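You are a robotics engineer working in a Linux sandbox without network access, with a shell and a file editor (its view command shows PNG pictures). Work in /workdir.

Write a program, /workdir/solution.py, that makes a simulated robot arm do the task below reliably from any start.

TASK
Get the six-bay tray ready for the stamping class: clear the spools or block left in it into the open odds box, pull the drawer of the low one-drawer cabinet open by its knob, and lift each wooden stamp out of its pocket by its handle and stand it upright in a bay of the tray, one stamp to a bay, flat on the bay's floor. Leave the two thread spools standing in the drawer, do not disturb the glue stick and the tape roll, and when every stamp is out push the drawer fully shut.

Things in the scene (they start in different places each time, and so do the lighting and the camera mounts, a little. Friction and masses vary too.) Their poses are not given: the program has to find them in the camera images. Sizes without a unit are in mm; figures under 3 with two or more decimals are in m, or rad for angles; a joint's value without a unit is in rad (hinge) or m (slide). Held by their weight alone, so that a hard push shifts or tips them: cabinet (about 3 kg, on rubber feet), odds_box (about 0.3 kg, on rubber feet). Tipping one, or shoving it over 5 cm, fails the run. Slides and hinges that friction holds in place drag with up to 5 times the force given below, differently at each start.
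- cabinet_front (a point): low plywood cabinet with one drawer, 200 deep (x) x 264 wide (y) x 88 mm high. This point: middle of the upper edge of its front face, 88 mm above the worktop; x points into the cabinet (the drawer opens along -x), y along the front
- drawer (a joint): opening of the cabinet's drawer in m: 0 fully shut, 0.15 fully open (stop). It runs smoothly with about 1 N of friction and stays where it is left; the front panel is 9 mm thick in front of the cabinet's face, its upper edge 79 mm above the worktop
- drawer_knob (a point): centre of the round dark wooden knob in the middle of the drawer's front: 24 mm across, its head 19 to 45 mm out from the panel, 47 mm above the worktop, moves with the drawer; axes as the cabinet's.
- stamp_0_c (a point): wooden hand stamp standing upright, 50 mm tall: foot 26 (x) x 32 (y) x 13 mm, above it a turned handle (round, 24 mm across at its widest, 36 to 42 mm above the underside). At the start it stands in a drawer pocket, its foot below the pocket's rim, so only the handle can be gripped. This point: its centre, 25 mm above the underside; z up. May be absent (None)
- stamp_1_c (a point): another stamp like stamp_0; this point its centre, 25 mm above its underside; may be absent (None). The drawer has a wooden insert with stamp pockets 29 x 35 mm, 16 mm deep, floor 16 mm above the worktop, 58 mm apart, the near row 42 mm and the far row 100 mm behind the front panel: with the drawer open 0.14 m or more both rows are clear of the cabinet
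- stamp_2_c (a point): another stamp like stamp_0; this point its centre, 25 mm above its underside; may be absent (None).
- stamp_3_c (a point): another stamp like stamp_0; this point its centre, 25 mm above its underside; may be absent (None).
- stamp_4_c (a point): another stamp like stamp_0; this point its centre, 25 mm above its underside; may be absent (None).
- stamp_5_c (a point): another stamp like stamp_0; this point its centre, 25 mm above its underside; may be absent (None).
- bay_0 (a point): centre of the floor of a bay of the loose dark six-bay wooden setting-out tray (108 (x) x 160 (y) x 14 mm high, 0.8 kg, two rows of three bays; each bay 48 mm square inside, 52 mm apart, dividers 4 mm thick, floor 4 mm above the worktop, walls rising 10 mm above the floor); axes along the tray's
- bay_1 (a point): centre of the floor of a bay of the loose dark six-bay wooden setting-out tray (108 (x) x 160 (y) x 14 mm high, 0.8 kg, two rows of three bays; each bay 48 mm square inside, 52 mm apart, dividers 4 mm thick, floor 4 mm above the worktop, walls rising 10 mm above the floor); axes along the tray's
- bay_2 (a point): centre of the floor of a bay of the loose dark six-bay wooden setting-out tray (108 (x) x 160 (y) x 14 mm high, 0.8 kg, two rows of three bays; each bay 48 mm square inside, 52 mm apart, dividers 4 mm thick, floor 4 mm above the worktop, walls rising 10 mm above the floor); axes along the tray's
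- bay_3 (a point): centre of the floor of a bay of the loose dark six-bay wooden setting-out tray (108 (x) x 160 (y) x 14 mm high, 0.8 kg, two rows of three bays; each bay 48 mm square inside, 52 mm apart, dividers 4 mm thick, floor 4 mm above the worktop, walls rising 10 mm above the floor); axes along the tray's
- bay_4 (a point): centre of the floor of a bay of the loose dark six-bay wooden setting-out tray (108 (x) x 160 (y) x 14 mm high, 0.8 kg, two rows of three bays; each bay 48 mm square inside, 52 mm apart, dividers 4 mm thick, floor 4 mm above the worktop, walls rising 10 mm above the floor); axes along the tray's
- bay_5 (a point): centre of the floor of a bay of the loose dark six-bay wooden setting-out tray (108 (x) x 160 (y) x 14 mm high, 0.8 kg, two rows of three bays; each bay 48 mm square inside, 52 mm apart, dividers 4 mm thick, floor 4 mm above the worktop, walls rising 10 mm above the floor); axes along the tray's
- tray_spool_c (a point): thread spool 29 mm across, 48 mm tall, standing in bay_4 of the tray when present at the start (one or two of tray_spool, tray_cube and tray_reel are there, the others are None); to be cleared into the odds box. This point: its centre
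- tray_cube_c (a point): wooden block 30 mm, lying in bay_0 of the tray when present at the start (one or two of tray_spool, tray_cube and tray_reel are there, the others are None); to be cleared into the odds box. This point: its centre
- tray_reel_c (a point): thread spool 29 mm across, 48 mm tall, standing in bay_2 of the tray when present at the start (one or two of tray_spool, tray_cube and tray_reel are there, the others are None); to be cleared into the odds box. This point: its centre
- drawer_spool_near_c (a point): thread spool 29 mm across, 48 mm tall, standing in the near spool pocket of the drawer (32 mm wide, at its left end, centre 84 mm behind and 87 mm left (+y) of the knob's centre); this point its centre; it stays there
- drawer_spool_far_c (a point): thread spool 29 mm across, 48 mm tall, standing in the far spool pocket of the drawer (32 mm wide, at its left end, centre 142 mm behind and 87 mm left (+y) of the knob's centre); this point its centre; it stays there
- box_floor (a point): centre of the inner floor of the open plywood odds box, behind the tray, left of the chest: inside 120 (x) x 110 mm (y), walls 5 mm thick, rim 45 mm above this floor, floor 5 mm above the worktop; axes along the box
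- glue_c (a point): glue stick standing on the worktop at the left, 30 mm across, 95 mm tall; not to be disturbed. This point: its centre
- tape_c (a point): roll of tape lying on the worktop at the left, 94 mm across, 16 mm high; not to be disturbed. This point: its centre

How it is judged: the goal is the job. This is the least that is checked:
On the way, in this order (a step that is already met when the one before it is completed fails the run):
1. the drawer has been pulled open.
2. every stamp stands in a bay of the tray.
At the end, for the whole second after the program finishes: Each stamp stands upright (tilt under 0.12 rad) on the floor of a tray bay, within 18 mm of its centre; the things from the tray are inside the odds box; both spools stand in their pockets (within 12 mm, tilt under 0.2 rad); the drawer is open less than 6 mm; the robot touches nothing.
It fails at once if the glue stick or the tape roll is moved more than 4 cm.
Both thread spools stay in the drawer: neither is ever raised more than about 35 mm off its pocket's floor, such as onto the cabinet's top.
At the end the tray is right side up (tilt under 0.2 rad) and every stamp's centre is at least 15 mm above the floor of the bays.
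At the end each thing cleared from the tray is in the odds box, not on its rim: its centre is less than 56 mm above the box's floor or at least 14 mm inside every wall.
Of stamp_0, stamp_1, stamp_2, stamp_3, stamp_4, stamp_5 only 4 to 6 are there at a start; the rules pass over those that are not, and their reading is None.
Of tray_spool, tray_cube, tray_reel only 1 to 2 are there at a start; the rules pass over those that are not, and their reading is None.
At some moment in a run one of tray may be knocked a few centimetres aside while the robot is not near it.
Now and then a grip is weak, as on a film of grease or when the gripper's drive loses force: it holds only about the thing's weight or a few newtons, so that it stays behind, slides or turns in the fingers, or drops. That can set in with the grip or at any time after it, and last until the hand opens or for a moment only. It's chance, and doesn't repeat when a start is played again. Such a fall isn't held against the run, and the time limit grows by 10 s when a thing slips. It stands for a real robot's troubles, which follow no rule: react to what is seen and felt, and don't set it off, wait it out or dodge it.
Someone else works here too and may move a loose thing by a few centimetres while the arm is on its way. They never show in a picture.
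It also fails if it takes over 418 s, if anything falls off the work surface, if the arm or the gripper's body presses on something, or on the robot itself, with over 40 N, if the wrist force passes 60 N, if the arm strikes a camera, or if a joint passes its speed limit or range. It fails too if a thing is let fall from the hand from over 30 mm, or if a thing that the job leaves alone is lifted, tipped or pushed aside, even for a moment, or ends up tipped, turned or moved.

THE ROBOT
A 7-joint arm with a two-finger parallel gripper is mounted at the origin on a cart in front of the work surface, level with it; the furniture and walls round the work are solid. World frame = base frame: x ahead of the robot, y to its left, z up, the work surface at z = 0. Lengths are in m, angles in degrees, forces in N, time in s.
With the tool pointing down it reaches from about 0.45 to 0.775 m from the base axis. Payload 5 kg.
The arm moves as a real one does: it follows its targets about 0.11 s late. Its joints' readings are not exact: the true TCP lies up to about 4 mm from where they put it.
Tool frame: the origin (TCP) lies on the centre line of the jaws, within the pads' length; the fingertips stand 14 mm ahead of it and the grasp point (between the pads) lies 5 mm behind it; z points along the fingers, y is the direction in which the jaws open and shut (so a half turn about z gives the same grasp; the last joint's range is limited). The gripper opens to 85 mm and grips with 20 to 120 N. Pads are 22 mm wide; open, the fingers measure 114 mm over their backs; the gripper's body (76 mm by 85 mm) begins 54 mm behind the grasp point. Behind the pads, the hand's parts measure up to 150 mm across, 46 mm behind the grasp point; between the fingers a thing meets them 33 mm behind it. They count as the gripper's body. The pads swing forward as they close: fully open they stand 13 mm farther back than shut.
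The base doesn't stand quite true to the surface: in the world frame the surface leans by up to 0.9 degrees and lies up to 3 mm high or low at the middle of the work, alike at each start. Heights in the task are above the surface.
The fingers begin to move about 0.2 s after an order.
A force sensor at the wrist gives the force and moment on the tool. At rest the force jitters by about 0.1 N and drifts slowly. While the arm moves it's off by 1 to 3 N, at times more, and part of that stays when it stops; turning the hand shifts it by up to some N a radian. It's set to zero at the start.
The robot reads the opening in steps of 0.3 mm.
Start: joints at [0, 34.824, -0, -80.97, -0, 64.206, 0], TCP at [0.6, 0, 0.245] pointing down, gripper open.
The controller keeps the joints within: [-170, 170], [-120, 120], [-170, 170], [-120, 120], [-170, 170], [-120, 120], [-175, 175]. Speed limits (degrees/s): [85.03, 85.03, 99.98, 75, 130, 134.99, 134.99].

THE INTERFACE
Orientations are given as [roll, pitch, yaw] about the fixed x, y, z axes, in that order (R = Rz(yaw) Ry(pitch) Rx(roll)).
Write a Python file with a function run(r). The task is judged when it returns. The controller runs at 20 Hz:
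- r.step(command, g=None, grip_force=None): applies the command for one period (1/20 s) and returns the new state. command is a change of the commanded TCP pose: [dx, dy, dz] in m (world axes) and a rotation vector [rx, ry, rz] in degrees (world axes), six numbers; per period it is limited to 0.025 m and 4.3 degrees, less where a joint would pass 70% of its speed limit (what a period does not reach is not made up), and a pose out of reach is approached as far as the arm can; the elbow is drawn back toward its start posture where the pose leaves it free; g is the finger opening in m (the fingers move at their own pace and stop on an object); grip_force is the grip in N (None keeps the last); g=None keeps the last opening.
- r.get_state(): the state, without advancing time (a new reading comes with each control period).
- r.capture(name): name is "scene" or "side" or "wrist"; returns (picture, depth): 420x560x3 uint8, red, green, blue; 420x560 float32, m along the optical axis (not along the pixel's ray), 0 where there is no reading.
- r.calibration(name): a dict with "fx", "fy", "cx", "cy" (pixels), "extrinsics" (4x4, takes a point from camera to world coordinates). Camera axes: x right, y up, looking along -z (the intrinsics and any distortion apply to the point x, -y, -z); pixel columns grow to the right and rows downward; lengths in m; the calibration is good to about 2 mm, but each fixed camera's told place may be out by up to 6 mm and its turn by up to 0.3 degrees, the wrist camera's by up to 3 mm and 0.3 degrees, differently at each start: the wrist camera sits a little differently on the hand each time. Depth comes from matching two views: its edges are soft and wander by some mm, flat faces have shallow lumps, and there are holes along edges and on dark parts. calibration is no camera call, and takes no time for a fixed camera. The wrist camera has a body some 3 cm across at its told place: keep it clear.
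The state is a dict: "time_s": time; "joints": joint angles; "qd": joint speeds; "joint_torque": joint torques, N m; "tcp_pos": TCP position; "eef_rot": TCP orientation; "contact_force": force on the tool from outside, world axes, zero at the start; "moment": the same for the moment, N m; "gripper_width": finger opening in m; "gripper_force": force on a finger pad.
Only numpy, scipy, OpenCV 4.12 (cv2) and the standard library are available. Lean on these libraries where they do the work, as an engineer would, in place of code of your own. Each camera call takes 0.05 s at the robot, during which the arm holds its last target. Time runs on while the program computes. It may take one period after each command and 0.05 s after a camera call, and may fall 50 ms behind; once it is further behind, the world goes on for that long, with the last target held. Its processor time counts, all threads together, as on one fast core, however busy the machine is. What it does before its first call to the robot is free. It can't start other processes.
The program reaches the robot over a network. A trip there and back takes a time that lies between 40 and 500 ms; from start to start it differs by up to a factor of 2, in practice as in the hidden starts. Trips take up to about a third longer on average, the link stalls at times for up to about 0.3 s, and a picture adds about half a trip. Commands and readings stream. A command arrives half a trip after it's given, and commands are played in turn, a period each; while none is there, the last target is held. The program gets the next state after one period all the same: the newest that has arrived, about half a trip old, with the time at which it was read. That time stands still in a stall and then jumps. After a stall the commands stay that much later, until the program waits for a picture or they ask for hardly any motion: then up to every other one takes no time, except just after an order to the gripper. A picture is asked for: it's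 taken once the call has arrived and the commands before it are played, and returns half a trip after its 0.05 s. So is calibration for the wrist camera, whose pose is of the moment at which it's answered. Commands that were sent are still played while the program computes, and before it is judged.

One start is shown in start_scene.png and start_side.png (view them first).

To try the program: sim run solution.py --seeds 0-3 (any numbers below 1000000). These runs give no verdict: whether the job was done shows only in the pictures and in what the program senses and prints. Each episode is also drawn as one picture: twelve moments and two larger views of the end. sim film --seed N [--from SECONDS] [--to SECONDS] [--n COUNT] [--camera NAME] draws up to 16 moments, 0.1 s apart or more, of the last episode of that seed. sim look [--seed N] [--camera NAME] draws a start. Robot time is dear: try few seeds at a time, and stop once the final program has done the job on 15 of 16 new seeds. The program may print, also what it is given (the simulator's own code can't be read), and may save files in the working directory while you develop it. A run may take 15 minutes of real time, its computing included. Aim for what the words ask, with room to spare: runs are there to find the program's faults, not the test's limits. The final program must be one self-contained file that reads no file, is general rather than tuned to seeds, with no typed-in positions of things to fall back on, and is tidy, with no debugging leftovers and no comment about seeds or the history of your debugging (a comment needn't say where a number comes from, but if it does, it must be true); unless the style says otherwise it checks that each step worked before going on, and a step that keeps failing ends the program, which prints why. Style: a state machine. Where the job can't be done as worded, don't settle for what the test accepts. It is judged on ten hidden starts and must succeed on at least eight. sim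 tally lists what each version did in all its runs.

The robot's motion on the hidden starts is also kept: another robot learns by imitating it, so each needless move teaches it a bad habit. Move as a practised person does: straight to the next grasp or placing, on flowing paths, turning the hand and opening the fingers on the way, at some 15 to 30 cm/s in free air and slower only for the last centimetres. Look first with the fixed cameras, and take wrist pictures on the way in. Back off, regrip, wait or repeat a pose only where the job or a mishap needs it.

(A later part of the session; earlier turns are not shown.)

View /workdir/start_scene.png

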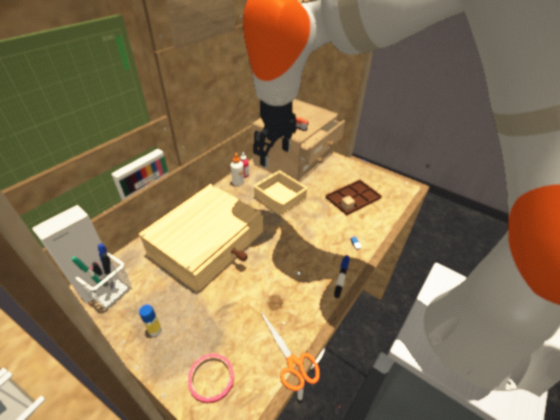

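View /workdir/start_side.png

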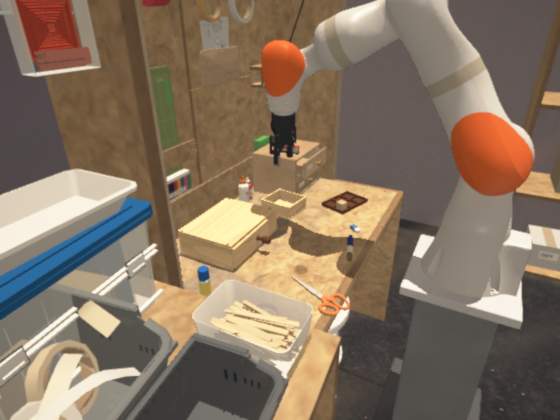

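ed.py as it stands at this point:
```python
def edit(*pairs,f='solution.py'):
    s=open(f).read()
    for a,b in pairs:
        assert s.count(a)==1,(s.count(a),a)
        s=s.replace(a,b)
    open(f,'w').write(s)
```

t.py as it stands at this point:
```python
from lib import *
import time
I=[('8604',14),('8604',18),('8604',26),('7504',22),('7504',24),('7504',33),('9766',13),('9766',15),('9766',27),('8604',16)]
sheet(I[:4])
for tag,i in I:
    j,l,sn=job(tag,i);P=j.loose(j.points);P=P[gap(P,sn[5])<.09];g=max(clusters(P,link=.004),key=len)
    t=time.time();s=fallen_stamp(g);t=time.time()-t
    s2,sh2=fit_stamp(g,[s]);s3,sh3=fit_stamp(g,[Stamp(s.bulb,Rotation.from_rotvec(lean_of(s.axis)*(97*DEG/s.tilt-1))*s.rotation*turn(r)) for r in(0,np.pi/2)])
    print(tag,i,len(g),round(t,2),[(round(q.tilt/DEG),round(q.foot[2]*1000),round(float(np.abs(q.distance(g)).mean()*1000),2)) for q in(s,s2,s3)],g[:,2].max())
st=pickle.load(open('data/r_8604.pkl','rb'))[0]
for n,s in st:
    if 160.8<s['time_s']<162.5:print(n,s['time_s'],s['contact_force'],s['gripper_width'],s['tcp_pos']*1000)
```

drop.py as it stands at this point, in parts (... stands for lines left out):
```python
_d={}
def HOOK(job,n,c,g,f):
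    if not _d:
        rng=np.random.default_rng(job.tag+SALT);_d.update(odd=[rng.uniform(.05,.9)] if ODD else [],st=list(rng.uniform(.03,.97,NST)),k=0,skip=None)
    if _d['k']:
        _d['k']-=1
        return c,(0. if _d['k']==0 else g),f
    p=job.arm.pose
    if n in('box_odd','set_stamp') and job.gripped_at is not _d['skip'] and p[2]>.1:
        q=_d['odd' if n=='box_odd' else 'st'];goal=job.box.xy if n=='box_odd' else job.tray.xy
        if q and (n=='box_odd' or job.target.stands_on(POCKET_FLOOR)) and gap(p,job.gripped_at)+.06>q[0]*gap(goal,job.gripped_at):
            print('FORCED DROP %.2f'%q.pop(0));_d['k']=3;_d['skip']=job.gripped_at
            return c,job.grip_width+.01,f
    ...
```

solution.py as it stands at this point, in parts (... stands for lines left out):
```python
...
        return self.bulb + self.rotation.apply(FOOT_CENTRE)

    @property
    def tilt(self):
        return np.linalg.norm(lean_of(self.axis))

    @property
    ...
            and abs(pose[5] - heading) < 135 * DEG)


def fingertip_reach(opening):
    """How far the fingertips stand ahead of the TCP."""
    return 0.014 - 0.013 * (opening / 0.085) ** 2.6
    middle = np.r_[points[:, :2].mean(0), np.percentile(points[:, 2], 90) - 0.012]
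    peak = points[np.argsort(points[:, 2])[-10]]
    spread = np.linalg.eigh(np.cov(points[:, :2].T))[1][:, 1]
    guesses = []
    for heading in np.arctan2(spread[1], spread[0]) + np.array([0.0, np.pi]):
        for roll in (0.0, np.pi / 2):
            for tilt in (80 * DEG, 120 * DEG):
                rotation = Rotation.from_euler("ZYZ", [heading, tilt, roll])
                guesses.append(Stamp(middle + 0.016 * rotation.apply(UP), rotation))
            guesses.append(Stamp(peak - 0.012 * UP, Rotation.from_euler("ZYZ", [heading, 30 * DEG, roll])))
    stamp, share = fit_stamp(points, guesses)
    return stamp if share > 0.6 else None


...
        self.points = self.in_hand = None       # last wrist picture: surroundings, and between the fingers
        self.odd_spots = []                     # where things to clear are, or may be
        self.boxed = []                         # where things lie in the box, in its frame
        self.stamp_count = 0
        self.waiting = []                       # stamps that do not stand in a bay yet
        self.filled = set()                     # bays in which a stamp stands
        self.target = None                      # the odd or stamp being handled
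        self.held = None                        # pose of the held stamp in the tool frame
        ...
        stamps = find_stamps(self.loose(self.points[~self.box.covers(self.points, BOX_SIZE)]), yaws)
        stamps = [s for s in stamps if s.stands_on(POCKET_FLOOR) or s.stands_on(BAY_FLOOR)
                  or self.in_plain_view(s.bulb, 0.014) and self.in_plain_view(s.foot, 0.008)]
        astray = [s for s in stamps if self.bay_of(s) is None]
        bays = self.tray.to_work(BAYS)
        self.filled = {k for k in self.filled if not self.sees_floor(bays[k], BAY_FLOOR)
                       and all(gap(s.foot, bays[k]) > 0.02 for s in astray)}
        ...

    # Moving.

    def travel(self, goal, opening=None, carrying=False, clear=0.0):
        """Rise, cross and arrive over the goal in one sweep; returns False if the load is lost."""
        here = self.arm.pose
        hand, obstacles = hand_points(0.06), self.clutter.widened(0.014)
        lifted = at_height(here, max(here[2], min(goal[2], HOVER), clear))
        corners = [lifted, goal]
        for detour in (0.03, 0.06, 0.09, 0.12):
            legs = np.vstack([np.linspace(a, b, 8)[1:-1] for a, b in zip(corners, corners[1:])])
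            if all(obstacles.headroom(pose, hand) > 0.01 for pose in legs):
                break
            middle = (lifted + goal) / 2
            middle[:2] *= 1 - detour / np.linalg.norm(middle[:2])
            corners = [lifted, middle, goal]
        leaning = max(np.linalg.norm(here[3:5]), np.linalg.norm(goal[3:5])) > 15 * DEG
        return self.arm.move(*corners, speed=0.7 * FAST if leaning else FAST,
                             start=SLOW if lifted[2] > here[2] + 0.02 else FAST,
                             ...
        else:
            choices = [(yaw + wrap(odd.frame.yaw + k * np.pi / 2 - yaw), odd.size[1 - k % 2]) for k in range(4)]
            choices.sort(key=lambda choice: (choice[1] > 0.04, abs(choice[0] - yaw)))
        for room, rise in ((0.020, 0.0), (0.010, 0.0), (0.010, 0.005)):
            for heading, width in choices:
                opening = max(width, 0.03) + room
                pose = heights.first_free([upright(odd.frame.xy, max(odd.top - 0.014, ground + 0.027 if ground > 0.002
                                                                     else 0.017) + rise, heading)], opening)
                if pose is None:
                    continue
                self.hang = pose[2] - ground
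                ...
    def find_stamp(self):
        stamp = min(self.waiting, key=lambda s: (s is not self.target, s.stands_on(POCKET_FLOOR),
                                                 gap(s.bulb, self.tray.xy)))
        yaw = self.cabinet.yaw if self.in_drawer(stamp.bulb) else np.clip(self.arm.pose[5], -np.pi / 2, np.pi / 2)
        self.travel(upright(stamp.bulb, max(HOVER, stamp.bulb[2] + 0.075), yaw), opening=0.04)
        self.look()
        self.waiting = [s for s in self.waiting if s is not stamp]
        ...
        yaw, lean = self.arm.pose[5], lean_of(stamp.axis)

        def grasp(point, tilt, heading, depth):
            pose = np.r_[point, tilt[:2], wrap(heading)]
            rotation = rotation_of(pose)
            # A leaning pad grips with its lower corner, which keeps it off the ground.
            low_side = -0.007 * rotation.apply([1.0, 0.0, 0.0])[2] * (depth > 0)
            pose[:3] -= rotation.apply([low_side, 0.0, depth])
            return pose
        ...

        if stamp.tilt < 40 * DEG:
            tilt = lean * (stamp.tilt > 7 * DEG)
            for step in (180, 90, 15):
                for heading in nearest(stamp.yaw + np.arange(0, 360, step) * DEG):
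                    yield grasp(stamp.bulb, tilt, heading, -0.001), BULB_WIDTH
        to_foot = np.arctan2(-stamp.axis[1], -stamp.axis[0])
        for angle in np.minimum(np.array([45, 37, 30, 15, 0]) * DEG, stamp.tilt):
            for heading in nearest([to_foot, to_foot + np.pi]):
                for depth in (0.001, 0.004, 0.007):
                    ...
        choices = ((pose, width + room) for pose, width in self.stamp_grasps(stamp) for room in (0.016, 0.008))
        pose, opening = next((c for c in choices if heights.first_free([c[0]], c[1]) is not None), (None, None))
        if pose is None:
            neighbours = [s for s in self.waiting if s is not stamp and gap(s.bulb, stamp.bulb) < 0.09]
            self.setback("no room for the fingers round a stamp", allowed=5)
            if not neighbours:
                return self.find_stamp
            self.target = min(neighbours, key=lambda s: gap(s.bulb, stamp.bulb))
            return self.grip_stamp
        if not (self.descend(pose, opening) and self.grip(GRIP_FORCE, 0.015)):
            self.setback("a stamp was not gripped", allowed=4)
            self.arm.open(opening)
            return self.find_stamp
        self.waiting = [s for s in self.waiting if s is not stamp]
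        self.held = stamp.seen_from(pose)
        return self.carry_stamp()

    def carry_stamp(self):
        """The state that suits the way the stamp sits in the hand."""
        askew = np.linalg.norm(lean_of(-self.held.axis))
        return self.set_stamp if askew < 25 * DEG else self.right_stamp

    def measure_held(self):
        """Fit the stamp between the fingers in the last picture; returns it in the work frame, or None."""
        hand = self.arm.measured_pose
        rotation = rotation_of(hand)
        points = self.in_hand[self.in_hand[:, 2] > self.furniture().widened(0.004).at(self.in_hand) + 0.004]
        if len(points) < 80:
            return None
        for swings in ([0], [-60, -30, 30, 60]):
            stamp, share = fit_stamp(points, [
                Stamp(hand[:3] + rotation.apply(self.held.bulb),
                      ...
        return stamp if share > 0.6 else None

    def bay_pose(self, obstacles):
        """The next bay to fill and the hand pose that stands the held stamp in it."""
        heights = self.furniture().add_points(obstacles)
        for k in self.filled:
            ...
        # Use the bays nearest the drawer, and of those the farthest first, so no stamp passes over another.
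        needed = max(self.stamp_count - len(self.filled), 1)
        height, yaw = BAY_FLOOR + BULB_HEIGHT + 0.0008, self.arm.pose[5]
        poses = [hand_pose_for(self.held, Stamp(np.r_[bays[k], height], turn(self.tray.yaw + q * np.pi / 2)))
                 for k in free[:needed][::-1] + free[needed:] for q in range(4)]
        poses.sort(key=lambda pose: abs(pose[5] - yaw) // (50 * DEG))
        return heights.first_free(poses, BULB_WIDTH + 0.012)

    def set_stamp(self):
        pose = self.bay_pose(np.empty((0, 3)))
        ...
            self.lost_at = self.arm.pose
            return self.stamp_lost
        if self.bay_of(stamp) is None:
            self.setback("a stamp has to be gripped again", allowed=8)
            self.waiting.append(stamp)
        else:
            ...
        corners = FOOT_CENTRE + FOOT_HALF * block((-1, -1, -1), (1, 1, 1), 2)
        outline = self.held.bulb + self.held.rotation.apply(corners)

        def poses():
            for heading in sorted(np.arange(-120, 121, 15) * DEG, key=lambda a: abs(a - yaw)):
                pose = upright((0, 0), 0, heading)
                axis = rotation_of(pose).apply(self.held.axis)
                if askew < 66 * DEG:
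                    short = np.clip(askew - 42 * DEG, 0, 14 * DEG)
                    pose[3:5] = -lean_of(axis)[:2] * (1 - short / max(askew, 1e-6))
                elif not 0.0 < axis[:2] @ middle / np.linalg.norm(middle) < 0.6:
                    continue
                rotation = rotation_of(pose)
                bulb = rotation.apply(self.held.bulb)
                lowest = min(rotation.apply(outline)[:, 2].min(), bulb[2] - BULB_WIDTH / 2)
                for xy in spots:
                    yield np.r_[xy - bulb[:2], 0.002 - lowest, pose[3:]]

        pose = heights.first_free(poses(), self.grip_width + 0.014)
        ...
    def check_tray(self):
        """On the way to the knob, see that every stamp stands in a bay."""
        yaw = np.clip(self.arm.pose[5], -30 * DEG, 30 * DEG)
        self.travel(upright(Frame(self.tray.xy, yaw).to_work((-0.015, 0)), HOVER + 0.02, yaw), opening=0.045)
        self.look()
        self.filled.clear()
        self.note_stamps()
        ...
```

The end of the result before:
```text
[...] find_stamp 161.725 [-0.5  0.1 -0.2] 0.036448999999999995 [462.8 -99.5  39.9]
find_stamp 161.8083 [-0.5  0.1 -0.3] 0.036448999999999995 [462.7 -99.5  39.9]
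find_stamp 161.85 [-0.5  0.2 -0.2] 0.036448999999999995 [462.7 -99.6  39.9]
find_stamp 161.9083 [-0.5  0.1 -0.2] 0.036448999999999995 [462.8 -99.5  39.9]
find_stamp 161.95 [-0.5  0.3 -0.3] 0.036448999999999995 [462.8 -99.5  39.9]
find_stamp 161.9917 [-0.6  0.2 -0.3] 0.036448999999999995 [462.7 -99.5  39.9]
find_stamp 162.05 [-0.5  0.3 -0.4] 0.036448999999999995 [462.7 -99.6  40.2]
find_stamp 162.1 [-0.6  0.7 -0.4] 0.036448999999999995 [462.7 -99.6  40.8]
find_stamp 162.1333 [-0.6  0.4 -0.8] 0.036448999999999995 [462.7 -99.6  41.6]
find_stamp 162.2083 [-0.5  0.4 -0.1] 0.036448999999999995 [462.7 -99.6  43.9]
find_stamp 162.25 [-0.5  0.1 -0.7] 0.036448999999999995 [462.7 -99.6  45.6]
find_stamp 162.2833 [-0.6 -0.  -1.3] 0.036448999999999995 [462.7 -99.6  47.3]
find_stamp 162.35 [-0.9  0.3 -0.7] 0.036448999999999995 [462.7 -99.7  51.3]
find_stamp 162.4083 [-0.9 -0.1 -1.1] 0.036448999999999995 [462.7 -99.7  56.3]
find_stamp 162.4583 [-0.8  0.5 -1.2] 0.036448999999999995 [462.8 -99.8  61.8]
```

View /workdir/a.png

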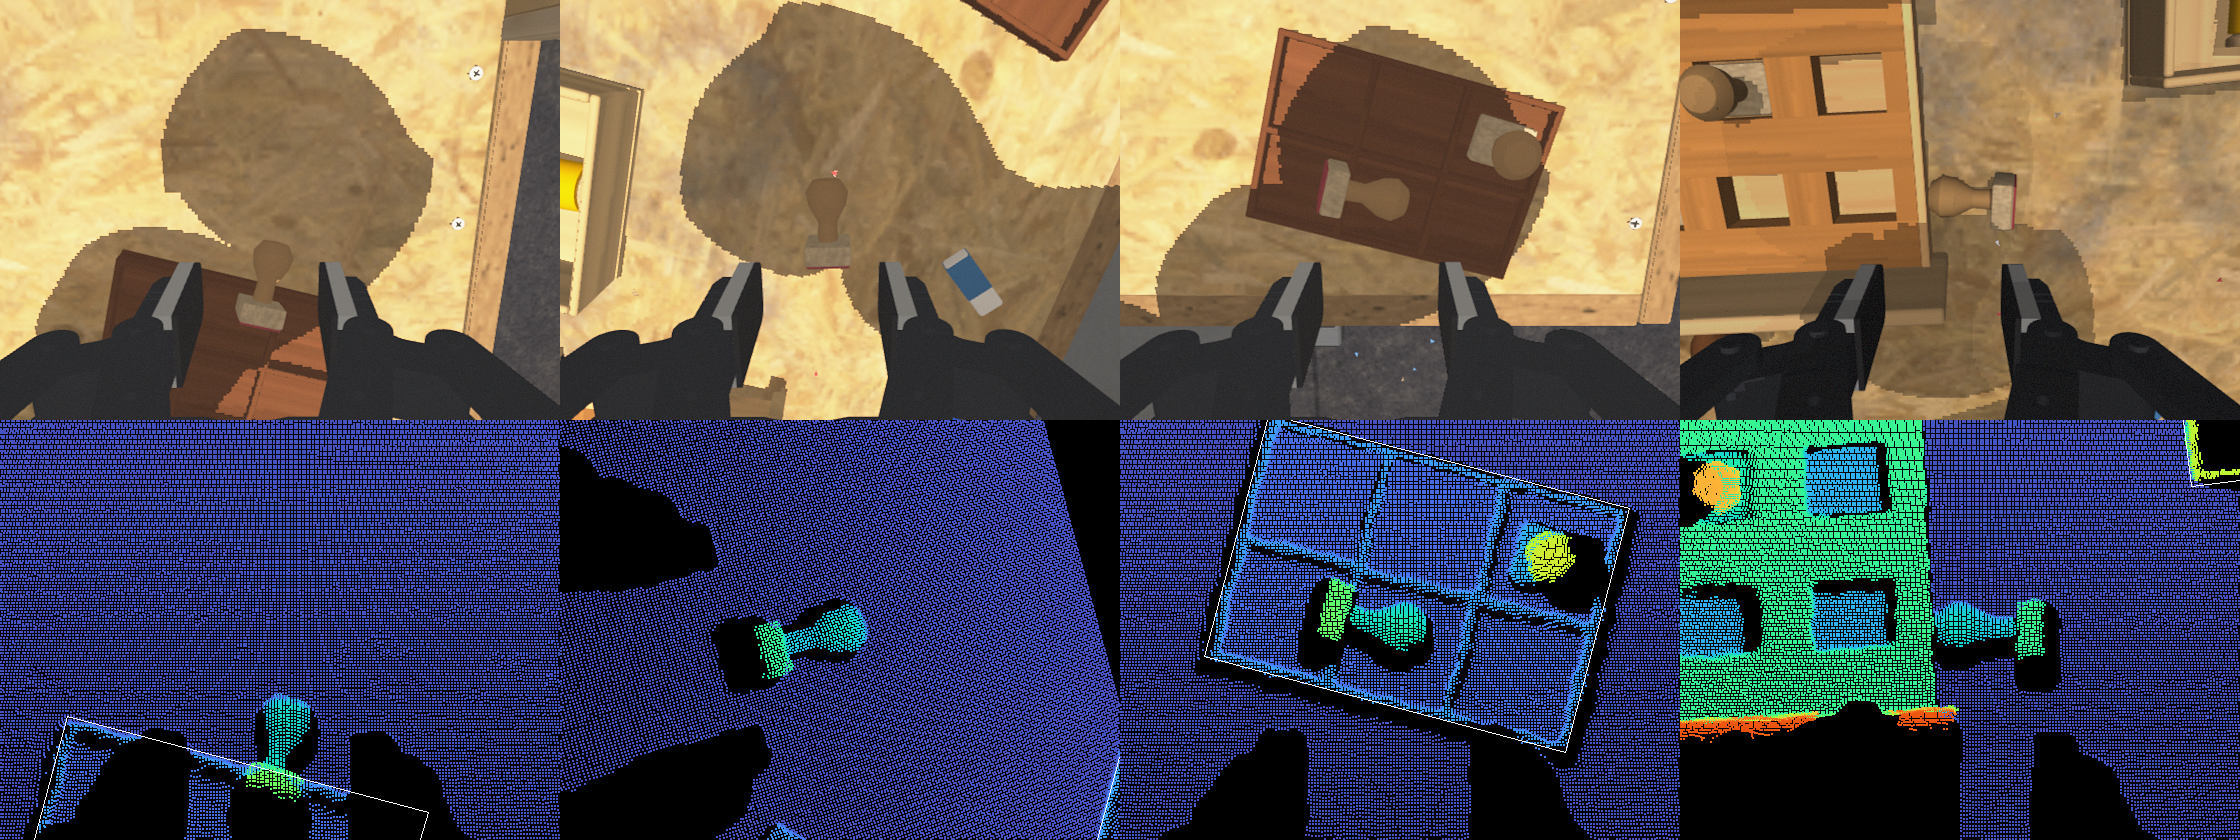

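```bash
cd /workdir; python3 - <<'E'
from ed import edit
edit(("""    guesses = []
    for heading in np.arctan2(spread[1], spread[0]) + np.array([0.0, np.pi]):
        for roll in (0.0, np.pi / 2):
            for tilt in (80 * DEG, 120 * DEG):
                rotation = Rotation.from_euler("ZYZ", [heading, tilt, roll])
                guesses.append(Stamp(middle + 0.016 * rotation.apply(UP), rotation))
            guesses.append(Stamp(peak - 0.012 * UP, Rotation.from_euler("ZYZ", [heading, 30 * DEG, roll])))
    stamp, share = fit_stamp(points, guesses)
""","""    guesses = []
    for heading in np.arctan2(spread[1], spread[0]) + np.array([0.0, np.pi]):
        for tilt, start, offset in ((20, peak, -0.012), (55, peak, -0.012), (95, middle, 0.016), (150, middle, 0.022)):
            rotation = Rotation.from_euler("ZY", [heading, tilt * DEG])
            guesses.append(Stamp(start + offset * rotation.apply(UP), rotation))
    stamp, share = fit_stamp(points, guesses)
    for rolls in ((0, 45, 90, 135), (0, 90)):
        stamp, share = fit_stamp(points, [Stamp(stamp.bulb, stamp.rotation * turn(roll * DEG)) for roll in rolls])
"""),
("def fingertip_reach(",'''def within_reach(pose, load=0.0):
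    """Too near the base the hand cannot point straight down: lean it outward as little as will do.

    A load that hangs the given length below the TCP keeps its place and stays clear of the ground.
    """
    outward = np.r_[pose[:2], 0.0] / np.linalg.norm(pose[:2])
    for lean in np.arange(0, 13, 1.5) * DEG:
        leant = pose + lean * np.r_[load * (outward + 0.45 * UP), np.cross(UP, outward)]
        if reachable(leant):
            return leant
    return pose


def fingertip_reach('''),
("""        here = self.arm.pose
        hand, obstacles = hand_points(0.06), self.clutter.widened(0.014)
        lifted = at_height(here, max(here[2], min(goal[2], HOVER), clear))
        corners = [lifted, goal]
        for detour in (0.03, 0.06, 0.09, 0.12):
            legs = np.vstack([np.linspace(a, b, 8)[1:-1] for a, b in zip(corners, corners[1:])])
            if all(obstacles.headroom(pose, hand) > 0.01 for pose in legs):
                break
            middle = (lifted + goal) / 2
            middle[:2] *= 1 - detour / np.linalg.norm(middle[:2])
            corners = [lifted, middle, goal]
""","""        here, goal = self.arm.pose, within_reach(goal)
        lifted = at_height(here, max(here[2], min(goal[2], HOVER), clear))
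        corners = self.route(lifted, goal)
"""),
("    def travel(self",'''    def route(self, start, goal):
        """Corners of the straightest way that passes the clutter and stays within reach."""
        hand, obstacles = hand_points(0.06), self.clutter.widened(0.012)
        tried = []
        for detour in (0.0, 0.03, -0.03, 0.06, -0.06, -0.09, -0.12):
            middle = (start + goal) / 2
            middle[:2] *= 1 + detour / np.linalg.norm(middle[:2])
            way = np.vstack([np.linspace(start, middle, 6)[1:], np.linspace(middle, goal, 6)[1:-1]])
            faults = sum(3 * (obstacles.headroom(pose, hand) < 0.01) + (not reachable(pose)) for pose in way)
            tried.append((faults, [start, middle, goal]))
            if faults == 0 or np.linalg.norm((goal - start) * POSE_SCALE) < 0.07:
                break
        return min(tried, key=lambda option: option[0])[1]

    def travel(self'''),
("""                pose = heights.first_free([upright(odd.frame.xy, max(odd.top - 0.014, ground + 0.027 if ground > 0.002
                                                                     else 0.017) + rise, heading)], opening)
""","""                pose = heights.first_free([within_reach(upright(odd.frame.xy, height + rise, heading))], opening)
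"""),
("""        for room, rise in ((0.020, 0.0), (0.010, 0.0), (0.010, 0.005)):
""","""        height = max(odd.top - 0.014, 0.017 + (TRAY_TOP if ground > 0.002 else 0.0))
        for room, rise in ((0.020, 0.0), (0.010, 0.0), (0.010, 0.005), (0.010, 0.012)):
"""),
("""        poses = [hand_pose_for(self.held, Stamp(np.r_[bays[k], height], turn(self.tray.yaw + q * np.pi / 2)))
                 for k in free[:needed][::-1] + free[needed:] for q in range(4)]
        poses.sort(key=lambda pose: abs(pose[5] - yaw) // (50 * DEG))
        return heights.first_free(poses, BULB_WIDTH + 0.012)
""","""
        def poses():
            for step in (90, 15):
                choices = [hand_pose_for(self.held, Stamp(np.r_[bays[k], height], turn(self.tray.yaw + angle * DEG)))
                           for k in free[:needed][::-1] + free[needed:] for angle in range(0, 360, step)]
                for pose in sorted(choices, key=lambda p: abs(p[5] - yaw) // (50 * DEG)):
                    yield within_reach(pose, BULB_HEIGHT)

        return heights.first_free(poses(), BULB_WIDTH + 0.012)
"""),
('"""The next bay to fill and the hand pose that stands the held stamp in it."""','"""The hand pose that stands the held stamp in the next bay, square to it if there is room, or None."""'),
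("""            for step in (180, 90, 15):
                for heading in nearest(stamp.yaw + np.arange(0, 360, step) * DEG):
                    yield grasp(stamp.bulb, tilt, heading, -0.001), BULB_WIDTH""","""            for step in (90, 15):
                for heading in nearest(stamp.yaw + np.arange(0, 360, step) * DEG):
                    yield grasp(stamp.bulb, tilt, heading, -0.001), BULB_WIDTH"""),
("""            pose = np.r_[point, tilt[:2], wrap(heading)]
""","""            pose = np.r_[point, tilt[:2], wrap(heading)]
            if not tilt.any():
                pose = within_reach(pose)
"""),
("        yaw = self.cabinet.yaw if self.in_drawer(stamp.bulb) else np.clip(self.arm.pose[5], -np.pi / 2, np.pi / 2)\n",
"        yaw = wrap(stamp.yaw, np.pi / 2) if stamp.tilt < 40 * DEG else wrap(stamp.to_foot, np.pi)\n"),
("        to_foot = np.arctan2(-stamp.axis[1], -stamp.axis[0])\n","        to_foot = stamp.to_foot\n"),
("""    @property
    def tilt(self):""",'''    @property
    def to_foot(self):
        """Heading from the bulb to the foot."""
        return np.arctan2(-self.axis[1], -self.axis[0])

    @property
    def tilt(self):'''),
("0.002 - lowest","0.004 - lowest"),
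("""            neighbours = [s for s in self.waiting if s is not stamp and gap(s.bulb, stamp.bulb) < 0.09]
            self.setback("no room for the fingers round a stamp", allowed=5)
            if not neighbours:
                return self.find_stamp
            self.target = min(neighbours, key=lambda s: gap(s.bulb, stamp.bulb))
            return self.grip_stamp
""","""            return self.make_room
"""),
("""        self.held = stamp.seen_from(pose)
        return self.carry_stamp()
""",'''        self.held = stamp.seen_from(pose)
        return self.carry_stamp() if self.bay_of(stamp) is None else self.right_stamp

    def make_room(self):
        """A fallen stamp is hemmed in: take its nearest neighbour away first."""
        self.setback("no room for the fingers round a stamp", allowed=5)
        stamp = self.target
        neighbours = [s for s in self.stamps_in_view if s is not stamp and gap(s.bulb, stamp.bulb) < 0.09]
        if not neighbours:
            return self.find_stamp
        self.target = min(neighbours, key=lambda s: gap(s.bulb, stamp.bulb))
        if self.bay_of(self.target) is not None:
            self.filled.discard(self.bay_of(self.target))
            self.waiting.append(self.target)
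        return self.grip_stamp
'''),
("        astray = [s for s in stamps if self.bay_of(s) is None]\n","        self.stamps_in_view = stamps\n        astray = [s for s in stamps if self.bay_of(s) is None]\n"),
("        self.stamp_count = 0\n","        self.stamp_count = 0\n        self.stamps_in_view = []\n"),
("""        self.travel(upright(Frame(self.tray.xy, yaw).to_work((-0.015, 0)), HOVER + 0.02, yaw), opening=0.045)
""","""        view = Frame(self.tray.xy, yaw)
        xy = view.to_work(np.clip(view.to_local(self.arm.pose), (-0.03, -0.053), (-0.015, 0.053)))
        self.travel(upright(xy, HOVER + 0.025, yaw), opening=0.045)
"""),
('gripped again", allowed=8','gripped again", allowed=10'),
)
E
python3 t.py | head -10
python3 - <<'E'
from ed import edit
edit(("list(rng.uniform(.03,.97,NST))","[rng.uniform(.1,.2),rng.uniform(.15,.3),rng.uniform(.85,.99)][-NST:],knob=1"),
("job.target.stands_on(POCKET_FLOOR))","job.target.stands_on(POCKET_FLOOR) and len(job.filled)>=(0 if q[0]<.5 else 3))"),
("    p=job.arm.pose\n","""    p=job.arm.pose
    if n=='open_drawer' and _d['knob'] and job.tag%2 and job.drawer>.03:
        print('FORCED KNOB');_d['knob']=0;_d['k']=6;return c,.03,f
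"""),f='drop.py')
E
mk(){ (cat solution.py; echo "$1"; cat drop.py harness.py) > dev.py; }; mk "SALT,ODD,NST=1,1,3"; time sim run dev.py --seeds 8-11 | grep -v "release_stamp F[0-9] " | cut -c1-170
```

```text
8604 14 587 0.46 [(109, 24, 0.39), (109, 24, 0.39), (109, 24, 0.39)] 0.03993525356054306
8604 18 619 0.38 [(97, 17, 0.37), (97, 17, 0.37), (97, 17, 0.37)] 0.03273766487836838
8604 26 642 0.34 [(1, 10, 0.35), (1, 10, 0.35), (106, 51, 7.4)] 0.0532468743622303
7504 22 581 0.34 [(97, 17, 0.38), (97, 17, 0.38), (97, 17, 0.38)] 0.03330604359507561
7504 24 545 0.37 [(97, 17, 0.35), (97, 17, 0.35), (97, 17, 0.35)] 0.03319088742136955
7504 33 572 0.36 [(97, 17, 0.46), (97, 17, 0.46), (97, 17, 0.46)] 0.033311497420072556
9766 13 585 0.34 [(98, 17, 0.4), (98, 17, 0.4), (98, 17, 0.4)] 0.0335303395986557
9766 15 567 0.35 [(98, 17, 0.38), (98, 17, 0.38), (98, 17, 0.38)] 0.03311775252223015
9766 27 560 0.41 [(98, 17, 0.37), (98, 17, 0.37), (98, 17, 0.37)] 0.03305256739258766
8604 16 645 0.37 [(97, 17, 0.36), (97, 17, 0.36), (97, 17, 0.36)] 0.032876353710889816
seed 8: ran (11.9 s, 0.5 s of it while the program computed)
  peaks (forces smoothed over 0.04 s; joint_speed as a share of its limit): {'wrist_N': 6.38, 'joint_speed': 0.41}; upsets: ['odds_box was moved 16 mm at 7.3 s']
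  printed:
    TAG 1310
    3.3 #2 find_odd F5 w49.9 [450, -261, 136, 0, 0, -6] [27.8 30.1] 34 False spots 0
    3.3 s: no room for the fingers round a thing from the tray
    4.1 #3 find_odd F1 w49.9 [441, -259, 135, 0, 0, -6] [28.1 29.5] 34 False spots 0
    FORCED DROP 0.67
    7.9 s: a thing from the tray slipped out of the fingers
    7.9 #3 box_odd F6 w1.7 [630, -93, 120, 0, 0, -5] 
    9.1 #4 search_odd F2 w70.0 [616, -105, 199, 0, 0, 0] 
    10.4 #5 find_odd F2 w49.9 [613, -172, 135, 0, 0, -6] [28.5 29.7] 30 False spots 0
    10.4 s: no room for the fingers round a thing from the tray
    Traceback (most recent call last):
      File "/workdir/dev.py", line 1490, in run
        cur[0]=n=state.__name__;i=len(states);c0=_t.process_time();state=state()
                                                                         ~~~~~^^
      File "/workdir/dev.py", line 1041, in grip_odd
        self.setback("no room for the fingers round a thing from the tray", allowed=1)
        ~~~~~~~~~~~~^^^^^^^^^^^^^^^^^^^^^^^^^^^^^^^^^^^^^^^^^^^^^^^^^^^^^^^^^^^^^^^^^^
      File "/workdir/dev.py", line 748, in setback
        raise JobFailed(f"{what} ({self.setbacks[what]} times)")
    program.JobFailed: no room for the fingers round a thing from the tray (2 times)
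seed 9: ran (116.55 s, 3.83 s of it while the program computed)
  peaks (forces smoothed over 0.04 s; joint_speed as a share of its limit): {'wrist_N': 6.7, 'joint_speed': 0.45}; upsets: ['odds_box was moved 22 mm at 6.8 s', 'tray kno
  printed:
    TAG 4598
    3.4 #2 find_odd F3 w49.9 [414, -214, 136, 0, 0, 18] [30.  29.6] 34 False spots 0
    5.2 #2 grip_odd F24 w29.6 [417, -221, 31, 0, 0, 17] 
    FORCED DROP 0.22
    6.9 s: a thing from the tray slipped out of the fingers
    6.9 #2 box_odd F5 w0.0 [573, -120, 120, 0, 0, -4] 
    8.4 #3 search_odd F2 w70.0 [491, -173, 200, 0, 0, 0] 
    10.1 #4 find_odd F2 w49.9 [412, -213, 135, 0, 0, 19] [29.7 28.6] 34 False spots 0
    16.3 #6 box_odd F5 w43.6 [591, -101, 35, 0, 0, -7] 
    23.2 #8 open_drawer F5 w22.7 [469, 141, 47, 0, 0, 8] cab [654.8 168.3] 8.22 dr 146.0
    25.2 #9 count_stamps F4 w39.9 [556, 125, 135, 0, 0, 8] tgt [555.8 124.   54.2] tilt 0 waiting [0, 0, 0, 0] dr 144.5
    FORCED DROP 0.15
    28.4 #9 set_stamp F3 w0.0 [504, -41, 129, 0, 0, 13] held [-0.  0. -1.] ax [-0.  0.]
    28.4 s: a stamp slipped out of the fingers
    29.9 #10 search_stamp F3 w70.0 [537, 63, 200, 0, 0, 0] set() w4
    31.7 #11 find_stamp F2 w39.9 [587, 138, 135, 0, 0, 26] tgt [586.6 138.5  44. ] tilt 0 waiting [0, 0, 130, 0, 0] dr 144.5
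    34.2 #11 grip_stamp F3 w24.1 [587, 138, 48, 0, 0, 0] 
    37.5 #12 set_stamp F6 w22.1 [432, -269, 121, 0, 0, 11] held [-1.9  0.2  4.5] ax [54.  -9.8]
    40.3 #12 right_stamp F3 w22.1 [505, -80, 38, 0, 0, 45] 
    41.0 s: a stamp has to be gripped again
    43.0 #14 find_stamp F2 w39.9 [509, -82, 134, 0, 0, 57] tgt [512.9 -82.4  12.4] tilt 92 waiting [92, 0, 130, 0, 0] dr 144.5
    45.3 #14 grip_stamp F5 w31.6 [492, -106, 18, 0, 0, 49] 
    47.8 #14 right_stamp F4 w31.6 [481, -84, 21, 0, 0, 45] 
    48.5 s: a stamp has to be gripped again
    50.3 #16 find_stamp F2 w39.9 [504, -61, 135, 0, 0, 45] tgt [504.3 -61.4  12.6] tilt 92 waiting [91, 0, 130, 0, 0] dr 144.5
    52.4 #16 grip_stamp F2 w22.4 [504, -61, 17, 0, 0, 45] 
    54.9 #16 right_stamp F4 w22.4 [484, -81, 20, 0, 0, 45] 
    55.6 s: a stamp has to be gripped again
    57.2 #18 find_stamp F3 w39.9 [484, -81, 135, 0, 0, 45] tgt [484.6 -81.2  12.3] tilt 92 waiting [92, 0, 130, 0, 0] dr 144.5
    60.0 #18 grip_stamp F2 w22.4 [485, -81, 20, -10, 11, 44] 
    62.8 #18 right_stamp F4 w22.4 [503, -63, 31, 0, 0, 45] 
    63.5 s: a stamp has to be gripped again
    65.2 #20 find_stamp F2 w39.9 [507, -59, 135, 0, 0, 46] tgt [507.6 -58.6  12.4] tilt 92 waiting [92, 0, 130, 0, 0] dr 144.5
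    67.2 #20 grip_stamp F4 w22.4 [508, -59, 16, 0, 0, 46] 
    69.8 #20 right_stamp F3 w22.4 [484, -81, 20, 0, 0, 45] 
    70.6 s: a stamp has to be gripped again
    72.2 #22 find_stamp F2 w39.9 [484, -81, 135, 0, 0, 45] tgt [484.3 -81.2  12.7] tilt 91 waiting [91, 0, 130, 0, 0] dr 144.5
    74.9 #22 grip_stamp F2 w22.4 [484, -81, 20, -11, 11, 45] 
    77.7 #22 right_stamp F4 w22.4 [503, -63, 32, 0, 0, 45] 
    78.3 s: a stamp has to be gripped again
    80.1 #24 find_stamp F2 w39.9 [507, -58, 135, 0, 0, 44] tgt [507.4 -58.7  12.7] tilt 92 waiting [91, 0, 130, 0, 0] dr 144.5
    82.1 #24 grip_stamp F2 w22.4 [507, -59, 17, 0, 0, 44] 
    84.6 #24 right_stamp F3 w22.4 [484, -81, 20, 0, 0, 45] 
    85.3 s: a stamp has to be gripped again
    87.0 #26 find_stamp F2 w39.9 [484, -81, 135, 0, 0, 44] tgt [484.3 -81.2  12.5] tilt 92 waiting [91, 0, 130, 0, 0] dr 144.5
    89.7 #26 grip_stamp F2 w22.4 [484, -81, 20, -10, 11, 44] 
    92.5 #26 right_stamp F3 w22.4 [503, -63, 32, 0, 0, 45] 
    93.2 s: a stamp has to be gripped again
    95.0 #28 find_stamp F3 w39.9 [507, -58, 135, 0, 0, 46] tgt [507.7 -58.2  12.7] tilt 92 waiting [91, 0, 130, 0, 0] dr 144.5
    97.0 #28 grip_stamp F2 w22.4 [508, -58, 17, 0, 0, 45] 
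    99.5 #28 right_stamp F2 w22.4 [484, -81, 20, 0, 0, 45] 
    100.2 s: a stamp has to be gripped again
    101.9 #30 find_stamp F3 w39.9 [484, -81, 135, 0, 0, 46] tgt [484.4 -81.4  12.7] tilt 91 waiting [91, 0, 130, 0, 0] dr 144.5
    104.0 #30 grip_stamp F2 w22.4 [484, -81, 17, 0, 0, 46] 
    106.5 #30 right_stamp F3 w22.4 [484, -81, 20, 0, 0, 45] 
    107.1 s: a stamp has to be gripped again
    108.8 #32 find_stamp F2 w39.9 [484, -81, 135, 0, 0, 46] tgt [484.6 -81.2  12.5] tilt 92 waiting [91, 0, 130, 0, 0] dr 144.5
    111.5 #32 grip_stamp F2 w22.4 [485, -81, 20, -10, 11, 44] 
    114.3 #32 right_stamp F3 w22.4 [503, -63, 32, 0, 0, 45] 
    115.0 s: a stamp has to be gripped again
    Traceback (most recent call last):
      File "/workdir/dev.py", line 1490, in run
        cur[0]=n=state.__name__;i=len(states);c0=_t.process_time();state=state()
                                                                         ~~~~~^^
      File "/workdir/dev.py", line 1354, in release_stamp
        self.setback("a stamp has to be gripped again", allowed=10)
        ~~~~~~~~~~~~^^^^^^^^^^^^^^^^^^^^^^^^^^^^^^^^^^^^^^^^^^^^^^^
      File "/workdir/dev.py", line 748, in setback
        raise JobFailed(f"{what} ({self.setbacks[what]} times)")
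    program.JobFailed: a stamp has to be gripped again (11 times)
seed 10: ran (13.75 s, 0.61 s of it while the program computed)
  peaks (forces smoothed over 0.04 s; joint_speed as a share of its limit): {'wrist_N': 3.89, 'joint_speed': 0.31}
  printed:
    TAG 7509
    4.2 #2 find_odd F2 w49.9 [432, -387, 135, 0, 0, 14] [26.  25.6] 52 True spots 0
    FORCED DROP 0.69
    8.4 s: a thing from the tray slipped out of the fingers
    8.4 #2 box_odd F3 w1.4 [630, -65, 120, 0, 0, -1] 
    9.9 #3 search_odd F2 w70.0 [605, -107, 200, 0, 0, 0] 
    11.4 #4 find_odd F2 w49.9 [570, -171, 135, 0, 0, 16] [26.5 26.9] 48 True spots 0
    11.4 s: no room for the fingers round a thing from the tray
    12.2 #5 find_odd F0 w49.9 [571, -172, 135, 0, 0, 16] [26.1 25.1] 48 True spots 0
    12.2 s: no room for the fingers round a thing from the tray
    Traceback (most recent call last):
      File "/workdir/dev.py", line 1490, in run
        cur[0]=n=state.__name__;i=len(states);c0=_t.process_time();state=state()
                                                                         ~~~~~^^
      File "/workdir/dev.py", line 1041, in grip_odd
        self.setback("no room for the fingers round a thing from the tray", allowed=1)
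        ~~~~~~~~~~~~^^^^^^^^^^^^^^^^^^^^^^^^^^^^^^^^^^^^^^^^^^^^^^^^^^^^^^^^^^^^^^^^^^
      File "/workdir/dev.py", line 748, in setback
        raise JobFailed(f"{what} ({self.setbacks[what]} times)")
    program.JobFailed: no room for the fingers round a thing from the tray (2 times)
seed 11: ran (105.87 s, 3.17 s of it while the program computed)
  peaks (forces smoothed over 0.04 s; joint_speed as a share of its limit): {'wrist_N': 27.3, 'joint_speed': 0.59}; upsets: ['tray knocked at 32.2 s']
  printed:
    TAG 3094
    3.4 #2 find_odd F3 w49.9 [421, -208, 137, 0, 0, -18] [28.1 28.8] 34 False spots 1
    FORCED DROP 0.38
    7.1 s: a thing from the tray slipped out of the fingers
    7.1 #2 box_odd F5 w6.3 [634, -95, 120, 0, 0, -2] 
    8.6 #3 search_odd F3 w70.0 [564, -131, 199, 0, 0, 0] 
    10.1 #4 find_odd F2 w49.9 [530, -98, 135, 0, 0, -17] [28.9 28.5] 30 False spots 1
    16.5 #6 box_odd F3 w43.6 [689, -86, 25, 0, 0, 1] 
    19.4 #7 find_odd F3 w49.9 [457, -272, 137, 0, 0, -17] [25.8 26.2] 52 True spots 0
    25.5 #9 box_odd F5 w42.5 [637, -86, 42, 0, 0, 1] 
    32.5 #11 open_drawer F6 w22.7 [414, 213, 47, 0, 0, -2] cab [601.6 205.4] -2.38 dr 146.0
    34.6 #12 count_stamps F4 w39.9 [496, 181, 135, 0, 0, -2] tgt [495.1 180.5  54.3] tilt 0 waiting [0, 0, 0, 0] dr 145.4
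    FORCED DROP 0.19
    38.1 #12 set_stamp F3 w0.0 [473, -68, 127, 0, 0, -11] held [ 0.  0. -1.] ax [0. 0.]
    38.1 s: a stamp slipped out of the fingers
    39.7 #13 search_stamp F3 w70.0 [483, 44, 202, 0, 0, 0] set() w4
    42.2 #14 find_stamp F1 w39.9 [440, -5, 135, 0, 0, -71] tgt [439.   -4.4  13.2] tilt 97 waiting [97, 0, 0] dr 145.4
    45.0 #14 grip_stamp F2 w22.4 [439, -5, 17, -14, -5, -70] 
    48.0 #14 right_stamp F2 w22.4 [478, -58, 29, 0, 0, -105] 
    48.8 s: a stamp has to be gripped again
    53.6 #16 find_stamp F2 w39.9 [479, -54, 136, 0, 0, 79] tgt [479.4 -53.7  12.8] tilt 98 waiting [97, 0, 0] dr 145.4
    60.5 #16 grip_stamp F3 w22.4 [480, -52, 21, -44, 8, -100] 
    67.1 #16 right_stamp F3 w22.4 [476, -64, 46, 41, -11, -105] 
    68.0 s: a stamp has to be gripped again
    72.7 #18 find_stamp F2 w39.9 [476, -63, 135, 0, 0, -10] tgt [475.7 -63.4  38.2] tilt 0 waiting [0, 0, 0] dr 145.4
    74.5 #18 grip_stamp F7 w22.4 [476, -63, 37, 0, 0, -7] 
    76.9 s: the tray has moved 34 mm
    78.1 #19 set_stamp F5 w22.4 [441, -236, 44, 3, -2, -18] held [0.8 0.4 1. ] ax [ 0.4 -3.7]
    FORCED DROP 0.23
    85.4 #21 set_stamp F3 w0.0 [423, -115, 125, 0, 0, -12] held [-0.  0. -1.] ax [0. 0.]
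    85.4 s: a stamp slipped out of the fingers
    87.1 #22 search_stamp F3 w70.0 [456, -3, 201, 0, 0, 0] {3} w3
    89.7 #23 find_stamp F2 w39.9 [474, 76, 134, 0, 0, 78] tgt [475.2  77.5  13.1] tilt 97 waiting [0, 96, 0] dr 145.4
    89.7 #23 grip_stamp F0 w39.9 [474, 76, 134, 0, 0, 78] 
    89.7 s: no room for the fingers round a stamp
    89.7 #23 make_room F0 w39.9 [474, 76, 134, 0, 0, 78] 
    91.9 #23 grip_stamp F28 w22.4 [550, 121, 54, 0, 0, 88] 
    96.0 #24 set_stamp F7 w22.4 [392, -220, 42, 0, 0, 73] held [ 0.1  0.  -0.8] ax [0. 0.]
    99.5 #26 find_stamp F3 w39.9 [475, 78, 133, 0, 0, 81] tgt [475.4  77.6  13.1] tilt 97 waiting [96, 0] dr 145.4
    99.5 #26 grip_stamp F0 w39.9 [475, 78, 133, 0, 0, 81] 
    99.5 s: no room for the fingers round a stamp
    99.5 #26 make_room F0 w39.9 [475, 78, 133, 0, 0, 81] 
    100.7 #27 find_stamp F1 w39.9 [475, 78, 135, 0, 0, 79] tgt [475.4  77.7  13. ] tilt 97 waiting [96, 0] dr 145.4
    100.7 #27 grip_stamp F0 w39.9 [475, 78, 135, 0, 0, 79] 
    100.7 s: no room for the fingers round a stamp
    100.7 #27 make_room F0 w39.9 [475, 78, 135, 0, 0, 79] 
    101.8 #28 find_stamp F1 w39.9 [475, 78, 135, 0, 0, 78] tgt [475.5  77.4  13. ] tilt 97 waiting [96, 0] dr 145.4
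    101.8 #28 grip_stamp F0 w39.9 [475, 78, 135, 0, 0, 78] 
    101.8 s: no room for the fingers round a stamp
    101.8 #28 make_room F0 w39.9 [475, 78, 135, 0, 0, 78] 
    102.9 #29 find_stamp F1 w39.9 [475, 77, 135, 0, 0, 78] tgt [475.4  77.1  13.2] tilt 97 waiting [96, 0] dr 145.4
    102.9 #29 grip_stamp F0 w39.9 [475, 77, 135, 0, 0, 78] 
    102.9 s: no room for the fingers round a stamp
    102.9 #29 make_room F0 w39.9 [475, 77, 135, 0, 0, 78] 
    104.1 #30 find_stamp F1 w39.9 [475, 77, 135, 0, 0, 80] tgt [475.5  77.8  13. ] tilt 97 waiting [97, 0] dr 145.4
    104.1 #30 grip_stamp F0 w39.9 [475, 77, 135, 0, 0, 80] 
    104.1 s: no room for the fingers round a stamp
    Traceback (most recent call last):
      File "/workdir/dev.py", line 1490, in run
        cur[0]=n=state.__name__;i=len(states);c0=_t.process_time();state=state()
                                                                         ~~~~~^^
      File "/workdir/dev.py", line 1268, in make_room
        self.setback("no room for the fingers round a stamp", allowed=5)
        ~~~~~~~~~~~~^^^^^^^^^^^^^^^^^^^^^^^^^^^^^^^^^^^^^^^^^^^^^^^^^^^^
      File "/workdir/dev.py", line 748, in setback
        raise JobFailed(f"{what} ({self.setbacks[what]} times)")
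    program.JobFailed: no room for the fingers round a stamp (6 times)
seed 8 drawn, picture: /workdir/pics/film_30_8.png
seed 9 drawn, picture: /workdir/pics/film_30_9.png
seed 10 drawn, picture: /workdir/pics/film_30_10.png
seed 11 drawn, picture: /workdir/pics/film_30_11.png
4 run

real	7m47.575s
user	0m0.064s
sys	0m0.029s
```

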